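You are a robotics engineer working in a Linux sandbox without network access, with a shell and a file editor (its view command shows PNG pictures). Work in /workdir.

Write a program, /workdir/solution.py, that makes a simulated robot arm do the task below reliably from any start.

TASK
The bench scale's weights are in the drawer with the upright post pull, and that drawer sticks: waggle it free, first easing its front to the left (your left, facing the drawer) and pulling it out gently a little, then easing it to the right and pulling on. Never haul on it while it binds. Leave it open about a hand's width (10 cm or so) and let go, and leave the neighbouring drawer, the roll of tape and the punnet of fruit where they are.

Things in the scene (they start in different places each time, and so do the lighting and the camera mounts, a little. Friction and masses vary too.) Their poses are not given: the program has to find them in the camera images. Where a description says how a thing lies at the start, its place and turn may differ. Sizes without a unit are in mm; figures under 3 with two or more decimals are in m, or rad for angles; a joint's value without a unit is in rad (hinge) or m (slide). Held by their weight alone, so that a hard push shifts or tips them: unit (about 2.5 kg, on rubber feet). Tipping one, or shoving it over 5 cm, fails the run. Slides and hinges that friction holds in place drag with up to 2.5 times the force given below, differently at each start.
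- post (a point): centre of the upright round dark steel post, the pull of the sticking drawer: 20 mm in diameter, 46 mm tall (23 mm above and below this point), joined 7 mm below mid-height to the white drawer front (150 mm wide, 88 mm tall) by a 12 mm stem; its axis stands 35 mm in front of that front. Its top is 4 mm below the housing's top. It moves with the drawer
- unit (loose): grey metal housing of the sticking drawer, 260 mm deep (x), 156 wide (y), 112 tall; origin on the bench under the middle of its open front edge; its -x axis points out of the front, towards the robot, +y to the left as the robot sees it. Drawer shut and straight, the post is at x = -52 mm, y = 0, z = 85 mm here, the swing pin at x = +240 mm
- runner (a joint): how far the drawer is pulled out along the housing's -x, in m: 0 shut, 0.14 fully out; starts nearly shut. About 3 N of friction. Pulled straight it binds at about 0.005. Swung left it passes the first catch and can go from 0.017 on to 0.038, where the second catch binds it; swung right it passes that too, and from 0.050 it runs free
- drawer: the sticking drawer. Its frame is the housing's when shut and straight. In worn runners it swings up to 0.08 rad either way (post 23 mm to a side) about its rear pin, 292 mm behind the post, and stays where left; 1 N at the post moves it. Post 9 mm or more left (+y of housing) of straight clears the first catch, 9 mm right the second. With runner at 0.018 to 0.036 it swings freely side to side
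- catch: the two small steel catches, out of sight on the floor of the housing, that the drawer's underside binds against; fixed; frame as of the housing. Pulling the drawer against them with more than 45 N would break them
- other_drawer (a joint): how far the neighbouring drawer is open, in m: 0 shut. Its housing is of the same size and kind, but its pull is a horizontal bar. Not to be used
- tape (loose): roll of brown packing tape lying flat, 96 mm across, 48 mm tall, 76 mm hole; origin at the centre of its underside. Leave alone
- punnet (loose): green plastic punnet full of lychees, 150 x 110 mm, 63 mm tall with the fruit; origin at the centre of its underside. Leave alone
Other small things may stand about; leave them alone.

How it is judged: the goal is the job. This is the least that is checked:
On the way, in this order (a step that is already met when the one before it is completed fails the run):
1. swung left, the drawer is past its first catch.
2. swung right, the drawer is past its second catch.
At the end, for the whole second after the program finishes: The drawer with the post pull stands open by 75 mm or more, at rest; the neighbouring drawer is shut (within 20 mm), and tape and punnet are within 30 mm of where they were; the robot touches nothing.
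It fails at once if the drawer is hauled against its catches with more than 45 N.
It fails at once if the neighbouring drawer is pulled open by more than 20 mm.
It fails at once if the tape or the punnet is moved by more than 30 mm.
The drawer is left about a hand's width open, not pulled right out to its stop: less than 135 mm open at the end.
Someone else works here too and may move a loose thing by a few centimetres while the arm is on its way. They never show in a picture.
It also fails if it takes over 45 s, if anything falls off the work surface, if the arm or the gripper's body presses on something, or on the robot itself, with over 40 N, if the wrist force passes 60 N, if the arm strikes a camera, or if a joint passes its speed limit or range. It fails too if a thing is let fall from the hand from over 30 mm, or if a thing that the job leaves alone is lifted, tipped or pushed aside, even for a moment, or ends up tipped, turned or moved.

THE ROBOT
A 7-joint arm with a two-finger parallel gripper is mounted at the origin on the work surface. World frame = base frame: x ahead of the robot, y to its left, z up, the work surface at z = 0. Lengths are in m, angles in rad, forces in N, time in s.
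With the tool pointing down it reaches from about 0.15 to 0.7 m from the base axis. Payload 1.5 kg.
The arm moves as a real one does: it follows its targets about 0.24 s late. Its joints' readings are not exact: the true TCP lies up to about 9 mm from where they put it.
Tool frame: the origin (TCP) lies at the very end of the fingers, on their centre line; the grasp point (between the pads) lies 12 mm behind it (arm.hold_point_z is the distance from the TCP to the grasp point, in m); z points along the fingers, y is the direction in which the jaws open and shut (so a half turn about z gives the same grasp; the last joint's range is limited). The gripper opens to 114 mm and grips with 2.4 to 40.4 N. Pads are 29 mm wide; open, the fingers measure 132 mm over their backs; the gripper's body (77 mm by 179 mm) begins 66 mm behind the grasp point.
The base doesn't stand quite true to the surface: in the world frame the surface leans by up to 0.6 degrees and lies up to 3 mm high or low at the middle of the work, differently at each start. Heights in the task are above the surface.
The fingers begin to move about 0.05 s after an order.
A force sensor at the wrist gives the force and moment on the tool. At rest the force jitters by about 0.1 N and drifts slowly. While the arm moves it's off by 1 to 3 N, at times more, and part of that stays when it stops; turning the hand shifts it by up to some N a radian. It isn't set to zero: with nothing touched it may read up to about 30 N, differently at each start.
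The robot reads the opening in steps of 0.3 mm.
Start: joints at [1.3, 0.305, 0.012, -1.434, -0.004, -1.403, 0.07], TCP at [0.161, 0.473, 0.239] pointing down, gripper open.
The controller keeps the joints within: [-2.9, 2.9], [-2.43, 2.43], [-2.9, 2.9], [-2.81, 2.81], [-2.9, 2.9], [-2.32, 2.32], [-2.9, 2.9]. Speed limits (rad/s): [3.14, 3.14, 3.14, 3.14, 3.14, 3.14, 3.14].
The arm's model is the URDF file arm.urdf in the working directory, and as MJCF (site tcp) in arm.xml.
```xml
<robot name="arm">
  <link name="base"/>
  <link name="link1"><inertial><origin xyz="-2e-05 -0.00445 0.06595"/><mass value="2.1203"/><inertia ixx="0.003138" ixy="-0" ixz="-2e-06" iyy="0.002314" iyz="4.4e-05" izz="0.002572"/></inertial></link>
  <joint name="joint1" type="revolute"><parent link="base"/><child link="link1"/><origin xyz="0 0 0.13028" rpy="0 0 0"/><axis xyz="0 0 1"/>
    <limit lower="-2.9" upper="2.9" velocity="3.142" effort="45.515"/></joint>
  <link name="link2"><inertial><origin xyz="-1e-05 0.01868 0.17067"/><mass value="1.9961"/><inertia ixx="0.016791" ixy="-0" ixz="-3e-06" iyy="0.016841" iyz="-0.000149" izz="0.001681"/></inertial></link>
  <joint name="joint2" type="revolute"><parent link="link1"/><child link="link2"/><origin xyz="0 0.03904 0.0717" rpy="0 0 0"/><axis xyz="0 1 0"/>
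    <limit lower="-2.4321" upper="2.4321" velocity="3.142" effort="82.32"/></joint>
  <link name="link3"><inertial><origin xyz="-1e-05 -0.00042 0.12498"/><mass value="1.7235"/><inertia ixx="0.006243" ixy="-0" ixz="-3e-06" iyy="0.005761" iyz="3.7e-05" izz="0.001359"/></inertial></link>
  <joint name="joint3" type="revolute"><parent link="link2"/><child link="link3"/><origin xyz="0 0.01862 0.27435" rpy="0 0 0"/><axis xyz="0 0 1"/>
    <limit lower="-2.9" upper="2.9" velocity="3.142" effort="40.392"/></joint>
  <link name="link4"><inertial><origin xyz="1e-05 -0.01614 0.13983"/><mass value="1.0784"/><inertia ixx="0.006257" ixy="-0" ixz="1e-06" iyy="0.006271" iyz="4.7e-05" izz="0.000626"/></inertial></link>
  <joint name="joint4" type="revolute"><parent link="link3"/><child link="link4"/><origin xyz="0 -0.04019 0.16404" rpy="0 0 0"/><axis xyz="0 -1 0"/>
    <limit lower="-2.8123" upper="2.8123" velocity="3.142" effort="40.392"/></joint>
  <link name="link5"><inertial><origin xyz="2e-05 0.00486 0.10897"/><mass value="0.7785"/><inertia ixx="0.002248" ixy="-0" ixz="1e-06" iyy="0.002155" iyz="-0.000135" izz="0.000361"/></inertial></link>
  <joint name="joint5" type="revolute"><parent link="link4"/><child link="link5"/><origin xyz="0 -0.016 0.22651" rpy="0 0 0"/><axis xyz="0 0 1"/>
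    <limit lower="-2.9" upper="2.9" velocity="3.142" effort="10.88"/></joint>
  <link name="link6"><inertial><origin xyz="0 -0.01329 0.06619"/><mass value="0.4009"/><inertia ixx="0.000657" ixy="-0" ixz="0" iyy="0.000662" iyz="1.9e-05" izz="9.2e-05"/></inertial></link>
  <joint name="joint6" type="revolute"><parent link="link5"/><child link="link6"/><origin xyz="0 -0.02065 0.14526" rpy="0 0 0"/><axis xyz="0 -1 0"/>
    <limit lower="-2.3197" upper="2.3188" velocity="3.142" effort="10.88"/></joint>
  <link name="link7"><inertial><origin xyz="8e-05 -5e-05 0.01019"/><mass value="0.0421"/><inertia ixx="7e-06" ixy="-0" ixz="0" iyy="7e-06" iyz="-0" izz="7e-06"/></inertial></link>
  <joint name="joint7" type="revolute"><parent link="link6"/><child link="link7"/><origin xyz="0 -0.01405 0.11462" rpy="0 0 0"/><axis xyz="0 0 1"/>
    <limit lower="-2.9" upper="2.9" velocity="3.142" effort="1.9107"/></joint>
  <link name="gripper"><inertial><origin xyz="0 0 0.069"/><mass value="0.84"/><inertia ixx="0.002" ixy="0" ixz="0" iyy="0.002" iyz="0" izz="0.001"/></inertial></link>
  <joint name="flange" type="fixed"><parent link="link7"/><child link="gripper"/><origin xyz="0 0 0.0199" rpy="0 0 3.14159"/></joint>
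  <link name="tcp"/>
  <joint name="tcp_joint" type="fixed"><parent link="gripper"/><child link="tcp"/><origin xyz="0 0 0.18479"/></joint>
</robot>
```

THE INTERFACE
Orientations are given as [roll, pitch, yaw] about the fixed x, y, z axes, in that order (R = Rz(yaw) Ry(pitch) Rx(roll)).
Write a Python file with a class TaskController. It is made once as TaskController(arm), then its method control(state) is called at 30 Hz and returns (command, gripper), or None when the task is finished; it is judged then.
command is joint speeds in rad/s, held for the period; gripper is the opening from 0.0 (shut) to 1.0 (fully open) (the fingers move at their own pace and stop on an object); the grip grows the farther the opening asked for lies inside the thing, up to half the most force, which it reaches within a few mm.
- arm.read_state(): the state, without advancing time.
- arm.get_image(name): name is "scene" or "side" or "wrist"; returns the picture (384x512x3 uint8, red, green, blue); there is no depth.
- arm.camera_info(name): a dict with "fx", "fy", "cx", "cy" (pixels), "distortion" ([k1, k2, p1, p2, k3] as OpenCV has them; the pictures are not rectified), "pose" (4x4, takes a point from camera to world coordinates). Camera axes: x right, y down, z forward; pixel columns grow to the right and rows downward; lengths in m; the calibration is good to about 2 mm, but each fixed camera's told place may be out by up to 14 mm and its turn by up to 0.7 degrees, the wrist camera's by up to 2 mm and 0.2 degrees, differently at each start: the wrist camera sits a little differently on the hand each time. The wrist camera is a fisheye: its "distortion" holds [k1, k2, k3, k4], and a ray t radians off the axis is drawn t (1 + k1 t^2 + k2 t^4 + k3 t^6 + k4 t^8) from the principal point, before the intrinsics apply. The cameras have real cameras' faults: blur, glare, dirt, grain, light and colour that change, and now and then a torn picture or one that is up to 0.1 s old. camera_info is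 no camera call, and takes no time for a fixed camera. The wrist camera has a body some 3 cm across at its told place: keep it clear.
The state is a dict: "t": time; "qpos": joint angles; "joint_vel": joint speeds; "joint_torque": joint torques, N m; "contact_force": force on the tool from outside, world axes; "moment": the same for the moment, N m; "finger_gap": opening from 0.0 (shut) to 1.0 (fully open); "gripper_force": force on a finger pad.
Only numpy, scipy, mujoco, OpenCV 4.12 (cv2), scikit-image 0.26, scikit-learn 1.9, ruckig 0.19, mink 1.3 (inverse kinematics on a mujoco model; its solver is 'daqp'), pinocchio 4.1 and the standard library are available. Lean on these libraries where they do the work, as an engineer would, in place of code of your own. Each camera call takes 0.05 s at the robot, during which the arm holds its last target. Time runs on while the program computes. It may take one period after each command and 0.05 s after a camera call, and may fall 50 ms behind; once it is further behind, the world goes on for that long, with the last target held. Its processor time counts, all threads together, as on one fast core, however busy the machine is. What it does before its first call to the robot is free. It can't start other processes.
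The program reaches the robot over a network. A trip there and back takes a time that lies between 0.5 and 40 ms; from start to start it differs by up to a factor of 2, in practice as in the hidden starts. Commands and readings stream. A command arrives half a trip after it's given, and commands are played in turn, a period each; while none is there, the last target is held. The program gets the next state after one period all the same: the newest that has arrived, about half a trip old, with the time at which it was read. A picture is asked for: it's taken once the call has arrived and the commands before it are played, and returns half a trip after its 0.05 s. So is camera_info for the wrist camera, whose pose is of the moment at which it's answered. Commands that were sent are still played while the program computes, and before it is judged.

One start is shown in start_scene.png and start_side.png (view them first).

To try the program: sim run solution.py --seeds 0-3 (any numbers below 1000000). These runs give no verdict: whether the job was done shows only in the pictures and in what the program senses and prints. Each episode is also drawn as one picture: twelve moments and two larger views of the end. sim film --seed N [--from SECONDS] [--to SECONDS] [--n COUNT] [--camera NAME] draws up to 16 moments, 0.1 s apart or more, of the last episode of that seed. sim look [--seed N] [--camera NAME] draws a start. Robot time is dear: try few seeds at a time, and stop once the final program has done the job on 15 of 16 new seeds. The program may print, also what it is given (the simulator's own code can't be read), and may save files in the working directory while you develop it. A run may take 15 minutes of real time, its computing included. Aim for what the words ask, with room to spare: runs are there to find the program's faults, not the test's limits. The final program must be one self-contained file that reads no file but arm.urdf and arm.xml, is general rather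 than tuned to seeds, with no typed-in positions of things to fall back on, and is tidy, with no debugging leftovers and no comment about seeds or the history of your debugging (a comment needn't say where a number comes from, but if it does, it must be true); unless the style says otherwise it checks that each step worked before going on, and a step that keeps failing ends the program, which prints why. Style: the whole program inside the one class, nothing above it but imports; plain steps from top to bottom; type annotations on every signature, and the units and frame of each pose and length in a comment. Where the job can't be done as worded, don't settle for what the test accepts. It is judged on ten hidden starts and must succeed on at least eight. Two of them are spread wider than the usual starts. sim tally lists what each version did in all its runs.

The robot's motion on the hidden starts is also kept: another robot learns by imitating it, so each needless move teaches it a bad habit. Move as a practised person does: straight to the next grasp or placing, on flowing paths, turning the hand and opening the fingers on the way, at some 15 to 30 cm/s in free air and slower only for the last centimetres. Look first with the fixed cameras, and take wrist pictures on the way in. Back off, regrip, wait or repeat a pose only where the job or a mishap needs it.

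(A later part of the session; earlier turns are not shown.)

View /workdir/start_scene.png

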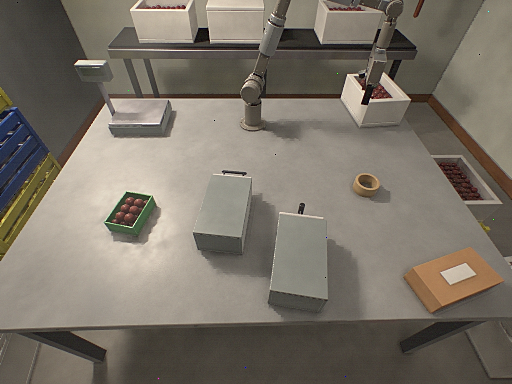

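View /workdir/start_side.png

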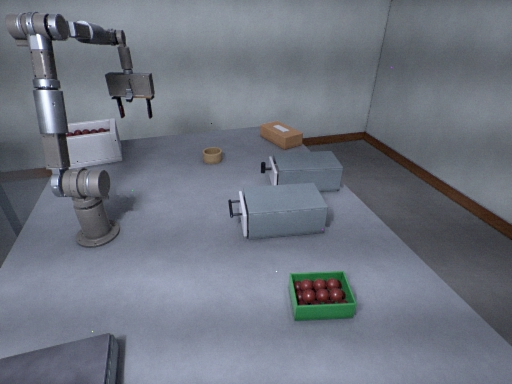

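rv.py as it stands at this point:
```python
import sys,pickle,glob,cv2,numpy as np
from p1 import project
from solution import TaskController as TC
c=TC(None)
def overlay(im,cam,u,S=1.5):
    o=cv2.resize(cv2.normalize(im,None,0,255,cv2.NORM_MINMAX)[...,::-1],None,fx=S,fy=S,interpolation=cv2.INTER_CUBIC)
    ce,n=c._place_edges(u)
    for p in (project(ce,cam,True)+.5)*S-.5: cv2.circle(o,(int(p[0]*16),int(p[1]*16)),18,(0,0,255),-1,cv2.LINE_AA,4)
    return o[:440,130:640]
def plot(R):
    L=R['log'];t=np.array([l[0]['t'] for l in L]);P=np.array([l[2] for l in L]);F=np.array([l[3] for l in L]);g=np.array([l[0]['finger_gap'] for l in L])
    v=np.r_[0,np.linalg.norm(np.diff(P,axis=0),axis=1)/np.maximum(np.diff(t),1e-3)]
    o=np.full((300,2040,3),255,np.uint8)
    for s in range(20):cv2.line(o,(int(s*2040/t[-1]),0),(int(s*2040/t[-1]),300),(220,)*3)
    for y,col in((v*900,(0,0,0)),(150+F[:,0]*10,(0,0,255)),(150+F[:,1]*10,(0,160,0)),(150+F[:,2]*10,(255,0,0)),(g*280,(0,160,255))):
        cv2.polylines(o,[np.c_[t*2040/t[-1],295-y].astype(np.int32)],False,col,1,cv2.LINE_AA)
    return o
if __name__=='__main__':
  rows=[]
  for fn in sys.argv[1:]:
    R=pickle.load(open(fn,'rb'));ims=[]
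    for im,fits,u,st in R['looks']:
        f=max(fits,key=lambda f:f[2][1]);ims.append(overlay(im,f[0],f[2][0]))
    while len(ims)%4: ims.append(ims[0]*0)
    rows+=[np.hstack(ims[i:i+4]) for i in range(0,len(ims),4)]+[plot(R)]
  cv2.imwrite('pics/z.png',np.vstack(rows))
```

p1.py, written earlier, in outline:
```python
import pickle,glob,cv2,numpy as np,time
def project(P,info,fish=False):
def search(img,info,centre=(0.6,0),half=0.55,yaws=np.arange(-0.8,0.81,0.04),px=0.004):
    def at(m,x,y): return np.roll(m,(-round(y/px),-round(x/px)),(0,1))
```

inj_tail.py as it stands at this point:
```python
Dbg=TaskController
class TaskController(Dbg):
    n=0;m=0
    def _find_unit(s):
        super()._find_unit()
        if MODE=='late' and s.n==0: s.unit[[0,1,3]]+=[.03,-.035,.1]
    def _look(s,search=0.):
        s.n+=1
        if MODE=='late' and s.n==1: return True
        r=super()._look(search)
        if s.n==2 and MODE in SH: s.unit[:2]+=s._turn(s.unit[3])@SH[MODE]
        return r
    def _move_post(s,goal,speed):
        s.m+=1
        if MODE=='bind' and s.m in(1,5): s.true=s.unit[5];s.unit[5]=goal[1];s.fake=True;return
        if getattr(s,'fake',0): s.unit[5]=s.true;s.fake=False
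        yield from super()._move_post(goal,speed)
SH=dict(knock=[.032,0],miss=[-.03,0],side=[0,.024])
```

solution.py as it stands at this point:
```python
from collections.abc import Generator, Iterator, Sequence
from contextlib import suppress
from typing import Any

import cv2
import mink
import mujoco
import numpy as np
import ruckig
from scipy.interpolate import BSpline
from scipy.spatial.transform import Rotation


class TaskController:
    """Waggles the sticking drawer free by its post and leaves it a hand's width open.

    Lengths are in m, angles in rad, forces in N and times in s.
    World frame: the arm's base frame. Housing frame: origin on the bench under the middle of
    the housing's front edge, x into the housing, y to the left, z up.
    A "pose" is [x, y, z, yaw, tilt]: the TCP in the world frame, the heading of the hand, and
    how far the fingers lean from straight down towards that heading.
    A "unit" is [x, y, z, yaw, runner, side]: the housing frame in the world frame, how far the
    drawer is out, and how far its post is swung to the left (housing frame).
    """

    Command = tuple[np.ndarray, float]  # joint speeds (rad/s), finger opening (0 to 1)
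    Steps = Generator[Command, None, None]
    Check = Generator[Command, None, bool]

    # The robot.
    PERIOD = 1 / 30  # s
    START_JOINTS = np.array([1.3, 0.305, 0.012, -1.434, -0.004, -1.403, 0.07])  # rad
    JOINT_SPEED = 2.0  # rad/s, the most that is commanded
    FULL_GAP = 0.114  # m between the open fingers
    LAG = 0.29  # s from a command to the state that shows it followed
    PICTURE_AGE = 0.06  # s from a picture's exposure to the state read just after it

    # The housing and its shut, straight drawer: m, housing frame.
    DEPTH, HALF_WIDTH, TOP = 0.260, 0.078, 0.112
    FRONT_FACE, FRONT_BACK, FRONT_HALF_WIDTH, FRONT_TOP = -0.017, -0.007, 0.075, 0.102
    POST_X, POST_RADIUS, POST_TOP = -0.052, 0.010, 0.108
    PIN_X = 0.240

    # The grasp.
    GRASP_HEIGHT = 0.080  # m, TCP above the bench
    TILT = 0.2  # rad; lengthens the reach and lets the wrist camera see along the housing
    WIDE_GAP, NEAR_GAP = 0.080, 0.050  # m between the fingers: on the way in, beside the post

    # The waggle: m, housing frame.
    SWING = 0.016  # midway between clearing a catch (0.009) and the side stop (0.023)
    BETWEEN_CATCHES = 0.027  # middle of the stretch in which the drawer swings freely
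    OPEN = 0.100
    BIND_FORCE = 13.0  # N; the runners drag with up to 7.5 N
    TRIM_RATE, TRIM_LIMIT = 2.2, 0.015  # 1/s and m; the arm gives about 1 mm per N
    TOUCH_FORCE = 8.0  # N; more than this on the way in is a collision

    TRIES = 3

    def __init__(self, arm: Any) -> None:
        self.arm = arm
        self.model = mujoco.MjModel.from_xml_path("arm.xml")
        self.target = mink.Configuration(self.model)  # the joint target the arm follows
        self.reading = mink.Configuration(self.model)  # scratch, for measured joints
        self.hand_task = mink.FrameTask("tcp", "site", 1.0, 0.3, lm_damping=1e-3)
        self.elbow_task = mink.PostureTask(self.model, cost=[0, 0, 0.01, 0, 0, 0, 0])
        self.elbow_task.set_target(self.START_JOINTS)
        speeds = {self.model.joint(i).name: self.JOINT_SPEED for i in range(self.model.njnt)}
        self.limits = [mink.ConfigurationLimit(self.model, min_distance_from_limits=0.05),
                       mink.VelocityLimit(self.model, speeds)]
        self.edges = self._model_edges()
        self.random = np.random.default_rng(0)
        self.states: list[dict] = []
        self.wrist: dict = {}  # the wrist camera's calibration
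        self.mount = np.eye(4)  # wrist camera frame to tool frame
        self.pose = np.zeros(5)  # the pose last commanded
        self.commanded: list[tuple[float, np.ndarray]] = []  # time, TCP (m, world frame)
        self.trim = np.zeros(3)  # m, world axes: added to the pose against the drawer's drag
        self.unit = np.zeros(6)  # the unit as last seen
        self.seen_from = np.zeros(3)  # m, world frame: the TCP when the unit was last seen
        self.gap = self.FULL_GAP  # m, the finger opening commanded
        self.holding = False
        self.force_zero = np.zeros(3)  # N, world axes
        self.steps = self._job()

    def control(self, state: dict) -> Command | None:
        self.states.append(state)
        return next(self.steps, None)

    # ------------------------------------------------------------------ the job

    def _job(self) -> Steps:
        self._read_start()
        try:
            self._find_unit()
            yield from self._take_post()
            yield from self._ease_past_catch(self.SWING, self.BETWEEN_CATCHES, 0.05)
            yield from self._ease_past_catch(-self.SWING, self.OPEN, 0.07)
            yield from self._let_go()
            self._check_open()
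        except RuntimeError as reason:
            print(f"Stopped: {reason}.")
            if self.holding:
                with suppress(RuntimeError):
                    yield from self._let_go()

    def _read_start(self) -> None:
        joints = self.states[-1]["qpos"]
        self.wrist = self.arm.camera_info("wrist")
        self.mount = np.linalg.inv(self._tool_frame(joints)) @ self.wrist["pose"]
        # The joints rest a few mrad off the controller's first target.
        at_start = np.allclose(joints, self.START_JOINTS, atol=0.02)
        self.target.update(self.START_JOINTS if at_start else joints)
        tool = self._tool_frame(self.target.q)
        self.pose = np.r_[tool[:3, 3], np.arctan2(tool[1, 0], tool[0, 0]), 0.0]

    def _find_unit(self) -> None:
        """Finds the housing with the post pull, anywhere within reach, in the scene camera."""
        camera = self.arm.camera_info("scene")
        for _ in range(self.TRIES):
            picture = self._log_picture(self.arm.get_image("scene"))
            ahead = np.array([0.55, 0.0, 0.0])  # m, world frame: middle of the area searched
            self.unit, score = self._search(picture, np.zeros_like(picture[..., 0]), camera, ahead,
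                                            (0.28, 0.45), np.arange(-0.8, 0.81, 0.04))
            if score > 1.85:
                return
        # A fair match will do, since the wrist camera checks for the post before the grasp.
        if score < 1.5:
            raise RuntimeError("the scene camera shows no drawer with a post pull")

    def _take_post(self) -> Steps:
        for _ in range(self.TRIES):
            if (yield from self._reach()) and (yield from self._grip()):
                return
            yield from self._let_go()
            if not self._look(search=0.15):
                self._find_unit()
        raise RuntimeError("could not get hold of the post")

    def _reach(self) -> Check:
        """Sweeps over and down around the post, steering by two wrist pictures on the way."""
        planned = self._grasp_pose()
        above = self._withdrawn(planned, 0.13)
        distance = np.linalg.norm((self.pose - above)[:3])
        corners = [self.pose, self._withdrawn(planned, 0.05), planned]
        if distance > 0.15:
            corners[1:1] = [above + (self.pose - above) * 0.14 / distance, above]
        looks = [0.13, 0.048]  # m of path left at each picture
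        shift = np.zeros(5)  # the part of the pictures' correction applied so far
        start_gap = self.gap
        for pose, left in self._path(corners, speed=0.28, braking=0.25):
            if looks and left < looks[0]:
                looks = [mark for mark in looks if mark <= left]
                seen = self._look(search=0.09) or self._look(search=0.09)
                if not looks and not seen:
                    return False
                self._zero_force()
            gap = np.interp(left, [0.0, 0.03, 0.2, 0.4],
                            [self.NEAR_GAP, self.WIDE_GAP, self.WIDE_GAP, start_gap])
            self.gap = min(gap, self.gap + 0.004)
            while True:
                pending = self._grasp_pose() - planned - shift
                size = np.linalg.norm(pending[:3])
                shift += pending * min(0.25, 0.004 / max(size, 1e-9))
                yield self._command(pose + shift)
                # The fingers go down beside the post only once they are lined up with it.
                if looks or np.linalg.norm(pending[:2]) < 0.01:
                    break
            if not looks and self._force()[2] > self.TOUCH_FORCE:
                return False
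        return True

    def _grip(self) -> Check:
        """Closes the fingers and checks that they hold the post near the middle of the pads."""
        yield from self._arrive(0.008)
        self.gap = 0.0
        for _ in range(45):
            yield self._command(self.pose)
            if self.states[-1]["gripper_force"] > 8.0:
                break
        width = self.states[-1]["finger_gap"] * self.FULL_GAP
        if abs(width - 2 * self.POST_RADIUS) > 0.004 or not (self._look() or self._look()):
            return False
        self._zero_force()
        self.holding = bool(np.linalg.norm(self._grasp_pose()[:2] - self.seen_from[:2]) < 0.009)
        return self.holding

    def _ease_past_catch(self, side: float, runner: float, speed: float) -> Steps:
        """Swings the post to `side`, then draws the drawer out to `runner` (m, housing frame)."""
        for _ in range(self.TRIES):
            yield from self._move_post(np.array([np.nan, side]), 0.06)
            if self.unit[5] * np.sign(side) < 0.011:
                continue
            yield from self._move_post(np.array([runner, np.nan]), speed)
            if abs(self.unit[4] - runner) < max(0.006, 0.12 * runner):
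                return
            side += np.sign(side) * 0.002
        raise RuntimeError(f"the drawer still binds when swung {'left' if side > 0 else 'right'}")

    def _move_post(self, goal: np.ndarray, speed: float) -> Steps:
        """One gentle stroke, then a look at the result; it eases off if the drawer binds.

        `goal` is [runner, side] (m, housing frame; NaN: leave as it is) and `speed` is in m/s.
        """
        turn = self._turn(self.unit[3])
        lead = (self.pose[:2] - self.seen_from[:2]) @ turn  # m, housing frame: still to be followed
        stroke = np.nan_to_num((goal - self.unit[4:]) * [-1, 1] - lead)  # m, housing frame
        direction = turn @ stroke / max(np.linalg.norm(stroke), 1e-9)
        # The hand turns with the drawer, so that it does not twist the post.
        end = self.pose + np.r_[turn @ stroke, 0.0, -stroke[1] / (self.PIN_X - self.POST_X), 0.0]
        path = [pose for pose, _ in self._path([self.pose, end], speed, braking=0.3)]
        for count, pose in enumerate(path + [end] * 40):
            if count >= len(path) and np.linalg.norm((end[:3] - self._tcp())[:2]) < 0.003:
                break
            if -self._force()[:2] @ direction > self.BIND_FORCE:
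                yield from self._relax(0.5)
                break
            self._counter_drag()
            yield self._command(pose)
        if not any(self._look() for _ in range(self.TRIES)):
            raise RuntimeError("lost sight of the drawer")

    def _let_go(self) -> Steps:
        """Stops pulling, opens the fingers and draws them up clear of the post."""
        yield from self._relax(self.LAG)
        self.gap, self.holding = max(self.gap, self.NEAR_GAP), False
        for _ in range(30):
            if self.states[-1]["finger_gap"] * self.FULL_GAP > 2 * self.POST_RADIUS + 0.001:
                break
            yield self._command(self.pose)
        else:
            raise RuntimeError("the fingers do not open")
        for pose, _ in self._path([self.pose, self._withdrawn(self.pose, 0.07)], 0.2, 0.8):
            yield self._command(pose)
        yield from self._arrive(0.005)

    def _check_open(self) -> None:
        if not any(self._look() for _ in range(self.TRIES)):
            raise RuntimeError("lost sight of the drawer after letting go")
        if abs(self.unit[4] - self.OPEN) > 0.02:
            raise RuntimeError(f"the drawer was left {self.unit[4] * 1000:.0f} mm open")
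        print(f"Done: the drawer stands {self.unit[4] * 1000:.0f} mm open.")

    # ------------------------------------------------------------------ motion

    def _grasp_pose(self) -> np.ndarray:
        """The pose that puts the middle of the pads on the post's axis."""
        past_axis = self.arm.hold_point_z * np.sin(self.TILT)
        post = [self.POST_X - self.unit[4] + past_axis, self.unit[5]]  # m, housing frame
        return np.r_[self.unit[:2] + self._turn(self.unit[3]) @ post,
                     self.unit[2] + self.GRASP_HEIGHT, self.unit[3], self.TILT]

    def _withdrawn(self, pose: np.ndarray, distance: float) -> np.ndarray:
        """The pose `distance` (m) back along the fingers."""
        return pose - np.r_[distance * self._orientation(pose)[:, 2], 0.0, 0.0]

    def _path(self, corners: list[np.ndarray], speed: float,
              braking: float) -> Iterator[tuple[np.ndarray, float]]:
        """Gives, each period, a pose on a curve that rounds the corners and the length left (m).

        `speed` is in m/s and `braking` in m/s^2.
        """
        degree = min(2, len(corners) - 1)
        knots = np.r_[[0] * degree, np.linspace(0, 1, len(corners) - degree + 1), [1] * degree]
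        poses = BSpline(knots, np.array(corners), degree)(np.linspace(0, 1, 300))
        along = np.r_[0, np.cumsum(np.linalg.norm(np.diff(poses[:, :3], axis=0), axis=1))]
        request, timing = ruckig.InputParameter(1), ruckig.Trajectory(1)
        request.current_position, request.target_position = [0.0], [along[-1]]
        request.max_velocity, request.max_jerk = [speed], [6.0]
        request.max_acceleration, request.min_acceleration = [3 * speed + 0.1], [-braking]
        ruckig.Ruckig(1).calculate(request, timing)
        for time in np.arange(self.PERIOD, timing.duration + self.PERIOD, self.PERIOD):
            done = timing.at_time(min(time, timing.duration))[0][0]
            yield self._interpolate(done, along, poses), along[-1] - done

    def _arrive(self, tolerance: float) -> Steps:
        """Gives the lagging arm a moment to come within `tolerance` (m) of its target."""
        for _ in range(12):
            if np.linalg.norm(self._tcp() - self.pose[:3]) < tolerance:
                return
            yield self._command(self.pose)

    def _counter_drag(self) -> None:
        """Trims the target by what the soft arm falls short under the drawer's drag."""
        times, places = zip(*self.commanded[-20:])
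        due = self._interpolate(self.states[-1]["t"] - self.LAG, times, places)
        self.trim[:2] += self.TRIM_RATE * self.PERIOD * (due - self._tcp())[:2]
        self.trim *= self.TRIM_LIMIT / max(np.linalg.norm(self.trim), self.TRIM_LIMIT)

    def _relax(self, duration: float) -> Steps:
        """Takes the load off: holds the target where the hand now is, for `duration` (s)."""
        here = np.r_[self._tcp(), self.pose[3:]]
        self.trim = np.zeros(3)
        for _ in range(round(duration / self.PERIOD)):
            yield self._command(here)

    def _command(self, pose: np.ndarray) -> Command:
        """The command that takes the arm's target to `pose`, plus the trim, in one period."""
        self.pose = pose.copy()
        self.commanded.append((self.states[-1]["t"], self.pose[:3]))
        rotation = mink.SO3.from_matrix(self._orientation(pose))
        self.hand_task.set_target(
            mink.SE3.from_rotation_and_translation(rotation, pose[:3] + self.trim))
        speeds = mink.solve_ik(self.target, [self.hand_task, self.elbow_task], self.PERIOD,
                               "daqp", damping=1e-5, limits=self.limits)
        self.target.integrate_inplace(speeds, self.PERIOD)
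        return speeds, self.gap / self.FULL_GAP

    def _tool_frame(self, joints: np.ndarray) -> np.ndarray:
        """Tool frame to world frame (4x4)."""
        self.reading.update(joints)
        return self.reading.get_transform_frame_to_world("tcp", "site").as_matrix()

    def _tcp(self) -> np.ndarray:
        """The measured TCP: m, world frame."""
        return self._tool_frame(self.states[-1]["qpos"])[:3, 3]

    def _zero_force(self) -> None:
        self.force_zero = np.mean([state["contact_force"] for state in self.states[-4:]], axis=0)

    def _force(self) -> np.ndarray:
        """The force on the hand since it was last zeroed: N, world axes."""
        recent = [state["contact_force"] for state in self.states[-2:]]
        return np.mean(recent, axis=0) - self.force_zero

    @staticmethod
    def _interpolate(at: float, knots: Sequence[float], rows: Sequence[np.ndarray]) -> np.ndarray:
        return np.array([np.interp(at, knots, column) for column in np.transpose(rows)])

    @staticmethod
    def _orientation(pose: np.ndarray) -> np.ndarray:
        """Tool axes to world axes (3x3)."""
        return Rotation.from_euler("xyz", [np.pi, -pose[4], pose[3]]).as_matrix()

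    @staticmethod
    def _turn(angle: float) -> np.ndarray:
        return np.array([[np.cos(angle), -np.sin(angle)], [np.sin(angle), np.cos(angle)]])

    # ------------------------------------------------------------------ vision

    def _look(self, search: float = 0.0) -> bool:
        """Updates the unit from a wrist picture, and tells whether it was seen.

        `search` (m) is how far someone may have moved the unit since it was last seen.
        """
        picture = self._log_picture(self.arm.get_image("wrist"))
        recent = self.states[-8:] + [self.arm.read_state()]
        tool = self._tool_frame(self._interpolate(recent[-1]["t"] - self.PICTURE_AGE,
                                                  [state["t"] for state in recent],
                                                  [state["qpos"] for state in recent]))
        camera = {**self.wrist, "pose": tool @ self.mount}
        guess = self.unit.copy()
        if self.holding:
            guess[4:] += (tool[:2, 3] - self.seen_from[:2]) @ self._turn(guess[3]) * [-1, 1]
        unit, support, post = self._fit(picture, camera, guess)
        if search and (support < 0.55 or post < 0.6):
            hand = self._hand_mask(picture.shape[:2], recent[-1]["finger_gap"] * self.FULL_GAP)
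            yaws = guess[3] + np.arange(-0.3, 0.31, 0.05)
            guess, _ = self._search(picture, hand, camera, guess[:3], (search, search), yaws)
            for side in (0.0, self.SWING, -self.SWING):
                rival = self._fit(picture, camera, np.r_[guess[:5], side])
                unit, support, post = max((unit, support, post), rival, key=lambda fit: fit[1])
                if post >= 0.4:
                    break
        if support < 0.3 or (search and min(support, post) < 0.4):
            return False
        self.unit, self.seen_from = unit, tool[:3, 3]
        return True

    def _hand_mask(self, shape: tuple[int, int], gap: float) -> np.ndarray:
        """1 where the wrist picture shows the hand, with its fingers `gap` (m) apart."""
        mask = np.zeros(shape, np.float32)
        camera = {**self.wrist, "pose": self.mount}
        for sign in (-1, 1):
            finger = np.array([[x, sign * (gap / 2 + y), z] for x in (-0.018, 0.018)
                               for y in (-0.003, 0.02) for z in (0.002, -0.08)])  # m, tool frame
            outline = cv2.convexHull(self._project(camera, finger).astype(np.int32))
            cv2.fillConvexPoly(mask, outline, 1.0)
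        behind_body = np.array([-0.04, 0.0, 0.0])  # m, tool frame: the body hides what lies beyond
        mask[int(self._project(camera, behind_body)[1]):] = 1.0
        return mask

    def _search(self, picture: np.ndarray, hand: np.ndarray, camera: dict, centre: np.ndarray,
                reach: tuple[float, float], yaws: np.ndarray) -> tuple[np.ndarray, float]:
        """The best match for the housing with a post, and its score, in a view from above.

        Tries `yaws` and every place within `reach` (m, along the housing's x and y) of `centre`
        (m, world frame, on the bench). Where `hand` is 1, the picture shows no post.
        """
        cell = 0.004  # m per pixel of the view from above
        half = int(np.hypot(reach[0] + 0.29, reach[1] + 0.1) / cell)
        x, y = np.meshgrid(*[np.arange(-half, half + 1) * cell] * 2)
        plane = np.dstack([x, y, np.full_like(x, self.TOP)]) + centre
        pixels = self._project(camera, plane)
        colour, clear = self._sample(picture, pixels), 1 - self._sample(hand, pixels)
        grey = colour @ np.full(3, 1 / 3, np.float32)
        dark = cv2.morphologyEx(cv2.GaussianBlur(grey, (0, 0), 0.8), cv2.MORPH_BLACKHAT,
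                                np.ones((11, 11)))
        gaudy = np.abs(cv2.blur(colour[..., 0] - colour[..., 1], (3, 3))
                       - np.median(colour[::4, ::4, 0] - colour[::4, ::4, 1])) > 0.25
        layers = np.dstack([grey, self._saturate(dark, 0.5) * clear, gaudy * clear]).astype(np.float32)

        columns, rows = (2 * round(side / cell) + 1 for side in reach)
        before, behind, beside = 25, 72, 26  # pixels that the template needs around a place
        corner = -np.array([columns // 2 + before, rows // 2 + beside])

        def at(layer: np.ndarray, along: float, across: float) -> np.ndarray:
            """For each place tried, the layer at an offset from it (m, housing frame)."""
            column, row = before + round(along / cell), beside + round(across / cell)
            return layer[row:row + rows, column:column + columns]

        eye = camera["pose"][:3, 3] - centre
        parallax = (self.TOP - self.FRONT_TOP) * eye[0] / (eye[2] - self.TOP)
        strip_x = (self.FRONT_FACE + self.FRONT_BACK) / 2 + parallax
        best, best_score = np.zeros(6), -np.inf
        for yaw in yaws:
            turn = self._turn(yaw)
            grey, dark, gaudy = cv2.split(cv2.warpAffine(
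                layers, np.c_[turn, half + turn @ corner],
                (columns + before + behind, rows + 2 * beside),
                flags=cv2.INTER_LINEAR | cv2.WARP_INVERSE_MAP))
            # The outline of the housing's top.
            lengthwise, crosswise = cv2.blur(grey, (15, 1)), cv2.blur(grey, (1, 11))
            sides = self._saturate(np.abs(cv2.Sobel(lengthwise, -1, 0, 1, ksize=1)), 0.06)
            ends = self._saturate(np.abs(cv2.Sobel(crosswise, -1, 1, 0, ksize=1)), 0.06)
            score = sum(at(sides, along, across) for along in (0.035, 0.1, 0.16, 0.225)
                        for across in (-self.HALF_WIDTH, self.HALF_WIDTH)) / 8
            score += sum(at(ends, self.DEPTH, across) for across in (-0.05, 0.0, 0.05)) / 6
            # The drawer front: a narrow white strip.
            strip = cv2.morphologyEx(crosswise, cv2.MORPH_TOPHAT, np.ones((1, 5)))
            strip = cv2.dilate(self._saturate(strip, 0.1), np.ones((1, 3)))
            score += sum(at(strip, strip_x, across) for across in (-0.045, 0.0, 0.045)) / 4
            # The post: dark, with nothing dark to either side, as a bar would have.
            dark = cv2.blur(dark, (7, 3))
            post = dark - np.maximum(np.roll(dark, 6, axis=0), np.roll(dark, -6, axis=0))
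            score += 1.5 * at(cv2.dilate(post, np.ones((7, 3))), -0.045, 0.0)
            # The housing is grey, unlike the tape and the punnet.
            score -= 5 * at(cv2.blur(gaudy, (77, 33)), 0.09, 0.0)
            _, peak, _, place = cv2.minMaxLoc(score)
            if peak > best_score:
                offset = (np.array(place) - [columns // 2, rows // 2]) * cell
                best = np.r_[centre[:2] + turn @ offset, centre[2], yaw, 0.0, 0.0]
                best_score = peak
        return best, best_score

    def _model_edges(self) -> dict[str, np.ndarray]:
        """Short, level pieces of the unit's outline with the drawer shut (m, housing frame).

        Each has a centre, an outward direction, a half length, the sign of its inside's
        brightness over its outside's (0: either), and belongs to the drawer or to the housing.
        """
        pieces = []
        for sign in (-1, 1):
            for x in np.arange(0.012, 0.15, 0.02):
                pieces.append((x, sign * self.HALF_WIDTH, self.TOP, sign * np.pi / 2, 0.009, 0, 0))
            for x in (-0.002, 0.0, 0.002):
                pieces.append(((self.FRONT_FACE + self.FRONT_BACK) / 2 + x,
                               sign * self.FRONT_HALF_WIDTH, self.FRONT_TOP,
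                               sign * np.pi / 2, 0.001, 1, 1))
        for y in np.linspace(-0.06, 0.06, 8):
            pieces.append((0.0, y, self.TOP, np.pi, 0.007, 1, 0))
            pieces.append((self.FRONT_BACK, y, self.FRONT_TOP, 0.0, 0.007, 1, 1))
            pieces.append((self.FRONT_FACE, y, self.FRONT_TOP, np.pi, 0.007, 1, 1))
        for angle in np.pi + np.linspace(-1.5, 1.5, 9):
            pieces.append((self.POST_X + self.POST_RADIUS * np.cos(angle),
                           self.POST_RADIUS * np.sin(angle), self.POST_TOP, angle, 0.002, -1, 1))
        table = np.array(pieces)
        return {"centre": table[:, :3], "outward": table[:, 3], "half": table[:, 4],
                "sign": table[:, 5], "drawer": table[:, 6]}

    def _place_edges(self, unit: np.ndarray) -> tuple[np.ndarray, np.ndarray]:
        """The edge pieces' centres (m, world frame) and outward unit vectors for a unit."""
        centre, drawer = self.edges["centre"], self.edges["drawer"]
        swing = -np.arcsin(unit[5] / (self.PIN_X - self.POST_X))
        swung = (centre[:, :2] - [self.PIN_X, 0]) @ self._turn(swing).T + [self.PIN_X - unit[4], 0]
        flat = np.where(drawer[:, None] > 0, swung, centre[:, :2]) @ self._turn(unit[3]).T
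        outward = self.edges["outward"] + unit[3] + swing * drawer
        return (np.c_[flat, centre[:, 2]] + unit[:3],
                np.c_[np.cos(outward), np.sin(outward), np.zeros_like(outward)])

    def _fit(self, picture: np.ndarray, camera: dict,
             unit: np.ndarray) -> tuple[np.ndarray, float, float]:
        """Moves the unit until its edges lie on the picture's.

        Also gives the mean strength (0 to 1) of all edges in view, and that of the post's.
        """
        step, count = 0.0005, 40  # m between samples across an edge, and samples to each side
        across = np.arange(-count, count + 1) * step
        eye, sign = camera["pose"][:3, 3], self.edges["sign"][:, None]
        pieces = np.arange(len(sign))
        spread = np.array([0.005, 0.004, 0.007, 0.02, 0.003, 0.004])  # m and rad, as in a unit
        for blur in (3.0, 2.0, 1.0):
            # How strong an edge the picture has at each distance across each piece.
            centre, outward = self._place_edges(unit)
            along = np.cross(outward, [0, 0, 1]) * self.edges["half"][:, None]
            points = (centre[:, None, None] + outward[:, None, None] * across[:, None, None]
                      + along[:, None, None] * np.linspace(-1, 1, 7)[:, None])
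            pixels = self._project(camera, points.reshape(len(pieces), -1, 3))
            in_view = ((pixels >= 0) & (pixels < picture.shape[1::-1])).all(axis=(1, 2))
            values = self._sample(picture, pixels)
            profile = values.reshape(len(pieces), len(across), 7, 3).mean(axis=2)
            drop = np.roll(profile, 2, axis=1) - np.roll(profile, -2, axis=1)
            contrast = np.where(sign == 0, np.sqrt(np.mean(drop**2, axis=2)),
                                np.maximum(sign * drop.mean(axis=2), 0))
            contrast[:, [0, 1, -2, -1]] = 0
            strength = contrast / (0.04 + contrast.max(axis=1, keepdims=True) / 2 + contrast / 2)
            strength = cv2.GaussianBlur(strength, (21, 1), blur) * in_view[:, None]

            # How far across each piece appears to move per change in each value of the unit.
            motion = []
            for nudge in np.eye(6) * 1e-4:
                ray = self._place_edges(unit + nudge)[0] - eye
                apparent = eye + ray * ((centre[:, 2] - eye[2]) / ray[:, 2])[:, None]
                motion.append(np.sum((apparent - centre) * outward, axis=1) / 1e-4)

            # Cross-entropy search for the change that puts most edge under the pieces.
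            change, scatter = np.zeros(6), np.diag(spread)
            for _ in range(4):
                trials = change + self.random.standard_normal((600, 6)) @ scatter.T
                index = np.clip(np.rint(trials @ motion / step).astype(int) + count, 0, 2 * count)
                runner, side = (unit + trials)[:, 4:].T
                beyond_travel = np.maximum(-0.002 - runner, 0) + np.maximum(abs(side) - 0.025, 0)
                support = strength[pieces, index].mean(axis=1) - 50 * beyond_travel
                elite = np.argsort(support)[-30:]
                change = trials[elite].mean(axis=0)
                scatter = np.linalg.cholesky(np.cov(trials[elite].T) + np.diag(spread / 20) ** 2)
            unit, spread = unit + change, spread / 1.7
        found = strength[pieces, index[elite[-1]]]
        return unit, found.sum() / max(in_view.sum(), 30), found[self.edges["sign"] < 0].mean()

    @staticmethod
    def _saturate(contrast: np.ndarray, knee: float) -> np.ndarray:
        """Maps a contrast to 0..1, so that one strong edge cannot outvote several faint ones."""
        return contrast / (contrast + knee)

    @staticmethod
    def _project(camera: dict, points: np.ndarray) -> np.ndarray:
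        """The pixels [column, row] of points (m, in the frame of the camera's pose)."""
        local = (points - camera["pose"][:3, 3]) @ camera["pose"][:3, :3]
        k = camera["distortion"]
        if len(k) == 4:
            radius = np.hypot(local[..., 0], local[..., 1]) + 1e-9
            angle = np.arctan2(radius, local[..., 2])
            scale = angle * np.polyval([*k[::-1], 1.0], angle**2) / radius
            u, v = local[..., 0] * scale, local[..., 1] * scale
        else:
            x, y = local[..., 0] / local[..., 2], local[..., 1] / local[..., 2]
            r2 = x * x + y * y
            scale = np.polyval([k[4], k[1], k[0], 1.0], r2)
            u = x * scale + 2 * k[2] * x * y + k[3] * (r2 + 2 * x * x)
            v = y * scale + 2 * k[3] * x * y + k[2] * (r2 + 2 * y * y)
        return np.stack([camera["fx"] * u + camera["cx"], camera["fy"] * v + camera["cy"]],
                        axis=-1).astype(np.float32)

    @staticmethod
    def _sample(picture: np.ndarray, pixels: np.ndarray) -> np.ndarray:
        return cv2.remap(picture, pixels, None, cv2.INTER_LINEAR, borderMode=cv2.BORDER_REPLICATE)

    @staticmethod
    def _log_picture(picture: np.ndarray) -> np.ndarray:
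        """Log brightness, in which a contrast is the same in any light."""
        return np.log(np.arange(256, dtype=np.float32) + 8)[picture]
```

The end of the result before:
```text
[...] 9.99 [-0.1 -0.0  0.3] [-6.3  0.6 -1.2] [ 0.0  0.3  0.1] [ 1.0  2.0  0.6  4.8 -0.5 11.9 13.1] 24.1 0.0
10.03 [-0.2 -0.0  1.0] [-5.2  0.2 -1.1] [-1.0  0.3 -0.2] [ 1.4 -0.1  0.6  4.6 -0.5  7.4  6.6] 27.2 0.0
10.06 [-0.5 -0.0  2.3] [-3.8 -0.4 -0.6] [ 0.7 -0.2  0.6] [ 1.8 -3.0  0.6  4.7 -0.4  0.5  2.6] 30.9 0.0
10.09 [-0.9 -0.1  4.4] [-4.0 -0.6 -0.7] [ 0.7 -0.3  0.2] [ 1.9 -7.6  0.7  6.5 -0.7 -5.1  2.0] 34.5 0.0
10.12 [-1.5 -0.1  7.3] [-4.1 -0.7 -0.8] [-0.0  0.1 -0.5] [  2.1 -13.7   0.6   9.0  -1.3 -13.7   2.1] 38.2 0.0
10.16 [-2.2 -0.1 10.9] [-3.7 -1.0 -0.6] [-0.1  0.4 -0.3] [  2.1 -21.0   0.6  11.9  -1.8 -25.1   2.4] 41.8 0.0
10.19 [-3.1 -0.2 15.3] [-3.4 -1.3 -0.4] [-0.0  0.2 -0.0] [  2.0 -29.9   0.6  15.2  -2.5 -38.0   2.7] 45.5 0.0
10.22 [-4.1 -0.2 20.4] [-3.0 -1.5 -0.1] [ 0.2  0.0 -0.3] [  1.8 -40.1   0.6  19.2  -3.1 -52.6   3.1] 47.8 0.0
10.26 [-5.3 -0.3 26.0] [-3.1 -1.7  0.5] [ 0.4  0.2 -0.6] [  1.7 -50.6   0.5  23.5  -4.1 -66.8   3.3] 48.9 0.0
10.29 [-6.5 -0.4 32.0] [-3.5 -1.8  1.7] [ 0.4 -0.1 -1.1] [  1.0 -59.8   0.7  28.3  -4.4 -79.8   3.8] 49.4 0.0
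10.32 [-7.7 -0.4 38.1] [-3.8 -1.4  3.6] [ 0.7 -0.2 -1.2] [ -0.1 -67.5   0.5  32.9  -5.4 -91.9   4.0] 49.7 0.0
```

```bash
cd /workdir; python - <<'E'
s=open('solution.py').read()
def rep(a,b):
    global s
    assert a in s,a
    s=s.replace(a,b)
a=s.index('    def _take_post(');b=s.index('    def _ease_past_catch(')
s=s[:a]+'''    def _take_post(self) -> Steps:
        for _ in range(self.TRIES):
            if (yield from self._reach()) and (yield from self._grip()):
                return
            yield from self._let_go()
            if not self._look(search=0.15, need_post=True):
                self._find_unit()
        raise RuntimeError("could not get hold of the post")

    def _reach(self) -> Check:
        """Sweeps over and down around the post, steering by wrist pictures on the way."""
        planned = self._grasp_pose()
        corners = [self.pose, self._withdrawn(planned, 0.05), planned]
        looks = [0.048]  # m of path left at each picture
        above = self._withdrawn(planned, 0.13)
        distance = np.linalg.norm((self.pose - above)[:3])
        if distance > 0.15:
            corners[1:1] = [above + (self.pose - above) * 0.14 / distance, above]
            looks.insert(0, 0.13)
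        shift = np.zeros(5)  # the part of the pictures' correction applied so far, as a pose
        start_gap = self.gap
        for pose, left in self._path(corners, speed=0.28, braking=0.25):
            if looks and left < looks.pop(0) if False else looks and left < looks[0]:
                pass
        return True

'''+s[b:]
a=s.index('            if looks and left < looks.pop(0) if');b=s.index('    def _ease_past_catch(')
s=s[:a]+'''            if looks and left < looks[0]:
                looks.pop(0)
                self._zero_force()
                if looks:
                    self._look(search=0.09)
                elif not any(self._look(search=0.09, need_post=True) for _ in range(2)):
                    return False
            gap = np.interp(left, [0.0, 0.03, 0.2, 0.4],
                            [self.NEAR_GAP, self.WIDE_GAP, self.WIDE_GAP, start_gap])
            self.gap = min(gap, self.gap + 0.004)
            while True:
                pending = self._grasp_pose() - planned - shift
                shift += pending * 0.004 / max(np.linalg.norm(pending[:3]), 0.016)
                yield self._command(pose + shift)
                # The fingers go down beside the post only once they are lined up with it.
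                if looks or np.linalg.norm(pending[:2]) < 0.01:
                    break
            if not looks and self._force()[2] > self.TOUCH_FORCE:
                return False
        return (yield from self._arrive(0.008))

    def _grip(self) -> Check:
        """Closes the fingers and checks that they hold the post near the middle of the pads."""
        self.gap = 0.0
        for _ in range(30):
            yield self._command(self.pose)
            if self.states[-1]["gripper_force"] > 8.0:
                break
        width = self.states[-1]["finger_gap"] * self.FULL_GAP
        if abs(width - 2 * self.POST_RADIUS) > 0.004 or not any(self._look() for _ in range(2)):
            return False
        self._zero_force()
        self.holding = bool(np.linalg.norm(self._grasp_pose()[:2] - self.seen_from[:2]) < 0.009)
        return self.holding

'''+s[b:]
rep('''    def _arrive(self, tolerance: float) -> Steps:
        """Gives the lagging arm a moment to come within `tolerance` (m) of its target."""
        for _ in range(12):
            if np.linalg.norm(self._tcp() - self.pose[:3]) < tolerance:
                return
            yield self._command(self.pose)
''','''    def _arrive(self, tolerance: float) -> Check:
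        """Lets the lagging arm come within `tolerance` (m) of its target; fails on a collision."""
        for _ in range(20):
            if self._force()[2] > self.TOUCH_FORCE:
                return False
            if np.linalg.norm(self._tcp() - self.pose[:3]) < tolerance:
                break
            yield self._command(self.pose)
        return True
''')
rep('''        """Takes the load off: holds the target where the hand now is, for `duration` (s)."""
        here = np.r_[self._tcp(), self.pose[3:]]''','''        """Takes the load off for `duration` (s): the target gives way to the force on the hand."""
        here = np.r_[self._tcp() + np.clip(self.GIVE * self._force(), -0.006, 0.006), self.pose[3:]]''')
rep("self._relax(self.LAG)","self._relax(0.2)")
rep("  # 1/s and m; the arm gives about 1 mm per N","  # 1/s and m: the correction for the arm's give")
rep("    LAG = ","    GIVE = 0.001  # m per N by which the arm yields to a load\n    LAG = ")
rep("BIND_FORCE = 13.0","BIND_FORCE = 12.0")
rep("def _look(self, search: float = 0.0) -> bool:","def _look(self, search: float = 0.0, need_post: bool = False) -> bool:")
rep('''        `search` (m) is how far someone may have moved the unit since it was last seen.
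''','''        `search` (m) is how far someone may have moved the unit since it was last seen. With
        `need_post` the post itself must show, which tells this drawer from its neighbour.
''')
rep("if search and (support < 0.55 or post < 0.6):","if search and (support < 0.53 or (need_post and post < 0.55)):")
rep("                if post >= 0.4:","                if post > 0.4 or not need_post:")
rep("if support < 0.3 or (search and min(support, post) < 0.4):","if support < (0.4 if search else 0.3) or (need_post and post < 0.35):")
rep('''        for y in np.linspace(-0.06, 0.06, 8):''','''            for x in (-0.035, -0.028):
                pieces.append((x, sign * self.STEM_RADIUS, self.STEM_Z, sign * np.pi / 2,
                               0.003, -1, 1))
        for y in np.linspace(-0.06, 0.06, 8):''')
rep("    PIN_X = 0.240","    STEM_RADIUS, STEM_Z = 0.006, 0.078\n    PIN_X = 0.240")
open('solution.py','w').write(s)
E
sed -i 's/def _look(s,search=0.):/def _look(s,search=0.,need_post=False):/; s/super()._look(search)/super()._look(search,need_post)/' dbg_tail.py inj_tail.py
cat > t5.py <<'E'
from rv import *
np.set_printoptions(precision=2,suppress=True,linewidth=200)
for fn in sorted(glob.glob('runs/*'))[3:]:
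    R=pickle.load(open(fn,'rb'));o=[];dv=[]
    for im,fits,u,st in R['looks'][:4]:
        f=max(fits,key=lambda f:f[2][1]);r=c._fit(c._log_picture(im),f[0],f[2][0]);o+=[r[1],r[2]];dv.append(np.abs(r[0]-f[2][0])[[0,1,4,5]].max()*1000)
    print(np.array(o),np.array(dv))
E
python t5.py
python - <<'E'
s=open('/workdir/inj_tail.py').read()
s=s.replace("        if MODE=='late' and s.n==0","""        if MODE=='bar' and s.n==0:
            import p1;o=p1.search(s.arm.last,s.arm.camera_info('scene'))[:2];b=max(o,key=lambda p:np.hypot(*(p[:2]-s.unit[:2])));s.unit[[0,1,3]]=b[:3]
        if MODE=='late' and s.n==0""").replace("s.m in(1,5)","s.m==3").replace("import p1;o=p1.search","o=search")
p=open('/workdir/p1.py').read().split('def draw')[0]
open('/workdir/inj_tail.py','w').write(p+s)
E
i=12; for m in bar knock miss side bind; do { cat solution.py dbg_tail.py; echo "MODE='$m'"; cat inj_tail.py; } > inj.py; echo "=== $m"; sim run inj.py --seeds $i | grep -v drawn; i=$((i+1)); done
```

```text
[0.59 0.59 0.61 0.83 0.52 0.64 0.56 0.63] [0.17 0.16 0.57 0.1 ]
[0.7  0.67 0.74 0.67 0.73 0.81 0.72 0.81] [0.62 0.16 0.33 0.3 ]
[0.64 0.66 0.67 0.85 0.63 0.8  0.65 0.79] [0.23 0.35 0.42 0.41]
[0.6  0.73 0.64 0.82 0.66 0.81 0.63 0.79] [0.2  0.1  0.26 0.39]
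[0.64 0.69 0.63 0.85 0.59 0.69 0.61 0.71] [0.12 0.08 0.1  0.1 ]
[0.66 0.53 0.73 0.66 0.72 0.76 0.69 0.78] [4.11 0.24 0.27 0.11]
[0.7  0.62 0.75 0.83 0.73 0.7  0.72 0.72] [0.7  0.1  0.06 0.13]
[0.56 0.61 0.6  0.78 0.56 0.76 0.58 0.79] [5.69 0.09 0.22 0.25]
[0.65 0.53 0.73 0.68 0.72 0.74 0.7  0.79] [4.16 0.11 0.06 0.08]
[0.58 0.6  0.6  0.84 0.48 0.66 0.48 0.66] [0.38 0.12 0.2  0.26]
[0.56 0.61 0.6  0.79 0.56 0.76 0.52 0.75] [4.86 0.19 0.32 0.18]
[0.59 0.72 0.63 0.83 0.67 0.81 0.63 0.81] [0.13 0.1  0.19 0.16]
[0.78 0.86 0.74 0.81 0.76 0.81 0.74 0.83] [0.15 0.05 0.14 0.08]
[0.69 0.59 0.35 0.32 0.74 0.84 0.74 0.84] [ 0.76 10.56  0.25  0.14]
[0.66 0.41 0.4  0.25 0.78 0.73 0.71 0.77] [ 1.37 10.09  0.16  0.09]
[0.6  0.27 0.62 0.42 0.7  0.69 0.71 0.73] [0.23 0.09 4.78 0.06]
[0.62 0.4  0.61 0.46 0.72 0.83 0.72 0.73] [0.75 1.04 0.21 0.2 ]
=== bar
seed 12: ran (14.23 s, 0.29 s of it while the program computed)
  peaks (forces smoothed over 0.04 s; joint_speed as a share of its limit): {'wrist_N': 6.94, 'joint_speed': 0.21}
  printed:
    scene [ 0.553 -0.164  0.    -0.2    0.     0.   ]
    1.80 look 1 [548.9 253.8  -9.7 129.5  -0.8  -0.7] [[0.32, 0.14], [0.59, 0.31]] off [-73.3  38.4 145.7] F [ 0.3  0.8 -0.1]
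    2.26 look 0 [548.9 253.8  -9.7 129.5  -0.8  -0.7] [[0.61, 0.16], [0.27, 0.48], [0.27, 0.28], [0.24, 0.42]] off [-73.3  38.4 145.7] F [-0.4  0.7 -0.6]
    2.26 look 0 [548.9 253.8  -9.7 129.5  -0.8  -0.7] [[0.6, 0.16], [0.36, 0.25], [0.4, 0.56], [0.39, 0.31]] off [-73.3  38.4 145.7] F [-0.4  0.7 -0.6]
    3.62 look 0 [548.9 253.8  -9.7 129.5  -0.8  -0.7] [[0.62, 0.19], [0.26, 0.5], [0.21, 0.11], [0.24, 0.44]] off [-73.3  38.4 145.7] F [-1.  -0.3  0.2]
    scene [ 0.553 -0.164  0.    -0.2    0.     0.   ]
    5.38 look 1 [ 537.8 -162.1    5.2 -166.9    0.8   -1.6] [[0.65, 0.54]] off [ -9.   89.3 131.2] F [ 0.   0.3 -0.3]
    5.84 look 1 [ 538.8 -166.3   -3.9 -173.2    1.8   -1.9] [[0.78, 0.8]] off [-11.6  10.1 101. ] F [ 0.  -0.4  0.4]
    7.01 look 1 [ 540.  -166.3   -3.7 -170.5    2.8   -2.5] [[0.74, 0.8]] off [-0.2 -0.3  0.4] F [ 0.1  0.5 -0.3]
    7.77 look 1 [ 539.9 -166.9   -3.9 -169.1    2.8   14. ] [[0.74, 0.79]] off [-0.7 -0.2 -1.8] F [-1.6 -0.8  2. ]
    8.86 look 1 [ 538.5 -166.8   -4.  -170.1   24.6   17.3] [[0.75, 0.82]] off [ 0.6 -0.4  1.6] F [ 5.5 -2.4 -2.9]
    10.03 look 1 [ 540.8 -165.4   -4.3 -173.1   30.7  -16.1] [[0.74, 0.82]] off [ 0.8 -0.3  2.3] F [ 5.  -0.6 -2.5]
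    11.58 look 1 [ 541.8 -165.8   -4.9 -172.4   98.4  -18.3] [[0.76, 0.8]] off [0.5 0.1 1.5] F [ 5.3 -1.7 -1.8]
    12.88 look 1 [ 540.4 -166.4   -4.6 -172.    98.8  -16.6] [[0.78, 0.85]] off [-5.3 -0.5 63.2] F [-0.3 -0.2  0.6]
    Done: the drawer stands 99 mm open.
    Fmin [-1.8 -3.1 -3.6] Fmax [7.1 0.1 2.6]
    runs/214582849007139.pkl
1 run
=== knock
seed 13: ran (14.4 s)
  peaks (forces smoothed over 0.04 s; joint_speed as a share of its limit): {'wrist_N': 14.97, 'joint_speed': 0.26}
  printed:
    scene [ 0.62  -0.114  0.     0.4    0.     0.   ]
    2.83 look 1 [ 608.9 -112.2   -0.1  394.    -1.     0.6] [[0.7, 0.61]] off [-62.7  61.1 132.4] F [-0.6  0.4  0.3]
    3.28 look 1 [ 612.8 -117.7   -6.4  397.2   -1.     3. ] [[0.73, 0.79]] off [-18.4   1.1  97.4] F [0.2 0.1 0.3]
    5.48 look 1 [ 613.8 -117.7   -6.8  400.5   -0.3  -17.1] [[0.3, 0.03], [0.76, 0.84]] off [-1.9 11.  77.8] F [-0.7  1.1 -1.2]
    5.91 look 1 [ 613.6 -117.    -5.9  394.3   -0.3  -17.7] [[0.74, 0.85]] off [-0.5  7.2 79.6] F [ 0.2 -0.3  0.5]
    7.07 look 1 [ 613.6 -117.    -5.3  392.8   -0.4  -18.3] [[0.74, 0.79]] off [-0.   0.7 -0. ] F [ 0.2 -1.1 -0.6]
    8.27 look 1 [ 613.6 -118.    -5.8  398.5   -0.2   14.9] [[0.73, 0.8]] off [-0.3  0.4 -0.5] F [-1.8 -0.7  1.6]
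    9.29 look 1 [ 613.3 -117.5   -5.7  393.    25.4   17.1] [[0.71, 0.79]] off [-0.3  0.1  0. ] F [ 2.4  2.1 -0.7]
    10.32 look 1 [ 614.3 -116.6   -5.2  394.7   30.3  -17.5] [[0.75, 0.78]] off [-0.4  0.4 -0.8] F [-3.8 -0.2  2. ]
    11.75 look 1 [ 614.6 -115.7   -5.1  388.7   98.5  -19.8] [[0.73, 0.76]] off [-0.4  0.4 -0.7] F [ 2.4  2.5 -0.3]
    13.04 look 1 [ 614.6 -115.7   -6.   391.4  101.5  -19. ] [[0.73, 0.79]] off [-6.9 -1.  64. ] F [0.1 0.2 0.4]
    Done: the drawer stands 102 mm open.
    Fmin [-3.8 -1.5 -1.9] Fmax [5.1 3.2 2.7]
    runs/214600721294404.pkl
1 run
=== miss
seed 14: ran (14.73 s)
  peaks (forces smoothed over 0.04 s; joint_speed as a share of its limit): {'wrist_N': 4.71, 'joint_speed': 0.23}
  printed:
    scene [ 0.58  -0.053  0.    -0.04   0.     0.   ]
    2.46 look 1 [573.5 -63.9  -7.9 -65.    2.3   5.1] [[0.65, 0.39]] off [-66.6  74.6 139.8] F [-0.1  0.1 -0.5]
    2.92 look 1 [573.  -60.5  -6.4 -68.2   1.7   3.8] [[0.79, 0.75]] off [-20.3   3.5  95.2] F [ 0.3 -0.  -0.4]
    6.28 look 1 [574.4 -61.2  -8.1 -69.6   2.5   3.9] [[0.36, 0.29], [0.77, 0.7]] off [-43.9   3.4  65.1] F [-0.1  0.7 -0.7]
    6.71 look 1 [573.7 -61.2  -7.5 -70.7   2.4   3.8] [[0.77, 0.69]] off [-38.3   3.4  68. ] F [0.  0.4 0.2]
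    7.87 look 1 [574.  -61.6  -7.1 -68.5   2.3   4.1] [[0.71, 0.8]] off [0.1 0.4 0.3] F [ 0.1 -0.3 -0.3]
    8.56 look 1 [574.  -62.1  -6.9 -62.8   2.6  14.3] [[0.69, 0.81]] off [ 0.5  0.4 -0.6] F [ 1.7 -1.  -0.1]
    9.46 look 1 [574.9 -62.   -7.1 -68.7  25.   16.5] [[0.69, 0.71]] off [ 0.   0.4 -0.5] F [ 3.5 -1.2 -0.7]
    10.55 look 1 [575.  -61.3  -6.9 -66.8  28.8 -14.5] [[0.71, 0.73]] off [0.2 0.5 0.2] F [ 2.5  0.5 -0.3]
    12.08 look 1 [575.4 -61.2  -6.7 -65.3  97.2 -16.3] [[0.73, 0.71]] off [-0.1  0.6 -0.6] F [ 3.4 -0.5 -0.8]
    13.38 look 1 [575.9 -61.2  -9.2 -68.6  99.7 -16.4] [[0.72, 0.78]] off [-7.8 -0.7 64.8] F [ 0.1 -0.3 -0.4]
    Done: the drawer stands 100 mm open.
    Fmin [-0.  -1.3 -1.5] Fmax [5.7 1.2 1. ]
    runs/214617815729265.pkl
1 run
=== side
seed 15: ran (12.37 s)
  peaks (forces smoothed over 0.04 s; joint_speed as a share of its limit): {'wrist_N': 14.97, 'joint_speed': 0.19}
  printed:
    scene [ 0.644  0.234  0.    -0.32   0.     0.   ]
    1.89 look 1 [ 636.5  233.8   -6.9 -305.4    0.9    0.1] [[0.6, 0.27]] off [-92.1  46.5 141.2] F [-1.2  0.2 -0.2]
    2.35 look 1 [ 638.2  234.3   -5.4 -311.7    0.9   -0.3] [[0.73, 0.74]] off [-21.1   5.   95.2] F [-0.6 -0.  -0.3]
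    4.28 look 1 [ 641.   242.9   -5.1 -339.7   -0.8    3.7] [[0.56, 0.7]] off [-25.5  22.1  82.2] F [0.  0.8 0. ]
    4.78 look 1 [ 638.4  233.7   -5.3 -308.4   -0.2   15.2] [[0.72, 0.67]] off [-19.3  19.2  81.5] F [0.3 0.2 0.1]
    5.90 look 1 [ 639.   233.5   -5.4 -303.1    0.2   17.1] [[0.72, 0.74]] off [-0.9 -1.6  0.7] F [-1.2 -0.9 -0.2]
    6.16 look 1 [ 638.9  233.3   -5.6 -302.5    0.2   17.5] [[0.71, 0.75]] off [-1.  -1.6  0.5] F [-1.   0.3  0.9]
    7.12 look 1 [ 639.9  232.9   -5.3 -309.2   25.1   15.3] [[0.66, 0.73]] off [-1.7 -1.3  0. ] F [ 3.5 -0.8 -0.5]
    8.22 look 1 [ 639.5  233.4   -5.8 -307.    26.5  -13.5] [[0.66, 0.72]] off [-1.5 -1.4  0.3] F [-2.4  1.3  1.9]
    9.72 look 1 [ 639.8  232.    -5.7 -308.9   98.5  -13.7] [[0.65, 0.71]] off [-1.3 -1.3  0.7] F [ 3.  -1.2 -0.9]
    11.01 look 1 [ 639.5  232.1   -6.7 -310.1  101.   -14.1] [[0.65, 0.79]] off [-8.7  0.1 65.1] F [ 0.3  0.8 -0.5]
    Done: the drawer stands 101 mm open.
    Fmin [-3.4 -1.7 -2.6] Fmax [5.6 1.9 2.4]
    runs/214633745877706.pkl
1 run
=== bind
seed 16: ran (13.02 s)
  peaks (forces smoothed over 0.04 s; joint_speed as a share of its limit): {'wrist_N': 12.26, 'joint_speed': 0.25}
  printed:
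    scene [ 0.652 -0.267  0.    -0.28   0.     0.   ]
    3.20 look 1 [ 635.3 -279.1   -3.  -276.7    0.6   -5.9] [[0.56, 0.35]] off [-52.3 100.2 134.1] F [-0.1 -0.9  0.9]
    3.66 look 1 [ 636.2 -282.9   -1.9 -257.3    0.5   -0.4] [[0.72, 0.79]] off [-18.2  13.9  93.3] F [-0.4 -0.6 -0.2]
    4.78 look 1 [ 637.2 -284.1   -2.4 -257.1    0.8   -0. ] [[0.72, 0.71]] off [-1.2  0.   1.3] F [-0.6 -0.3 -0.5]
    5.51 look 1 [ 637.2 -284.3   -2.6 -257.7    1.    13.7] [[0.73, 0.72]] off [-1.7  0.3 -1.7] F [-3.1  0.7  2.8]
    6.67 look 1 [ 636.6 -284.4   -2.8 -255.7   25.5   18.1] [[0.65, 0.73]] off [-0.4 -0.2  2.1] F [ 5.5 -1.8 -2.9]
    7.88 look 1 [ 637.  -283.6   -2.7 -249.6   40.3   16.9] [[0.56, 0.72]] off [-1.6 -0.  -1. ] F [-4.7  2.5  3.4]
    8.93 look 1 [ 641.4 -283.9   -2.7 -253.2   37.8  -16.6] [[0.57, 0.65]] off [-1.6  0.2 -0.9] F [-4.3  1.7  3.2]
    10.36 look 1 [ 638.9 -283.2   -2.7 -257.    95.7  -19.7] [[0.48, 0.73]] off [-1.1 -0.2 -0.5] F [ 6.2  0.2 -0.6]
    11.66 look 1 [ 627.2 -280.    -4.3 -253.2   86.   -19.1] [[0.73, 0.82]] off [-5.1  2.1 64.9] F [ 0.4  0.3 -0.5]
    Done: the drawer stands 86 mm open.
    Fmin [-6.  -3.9 -5.3] Fmax [11.5  3.7  3.9]
    runs/214650562607683.pkl
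1 run
```

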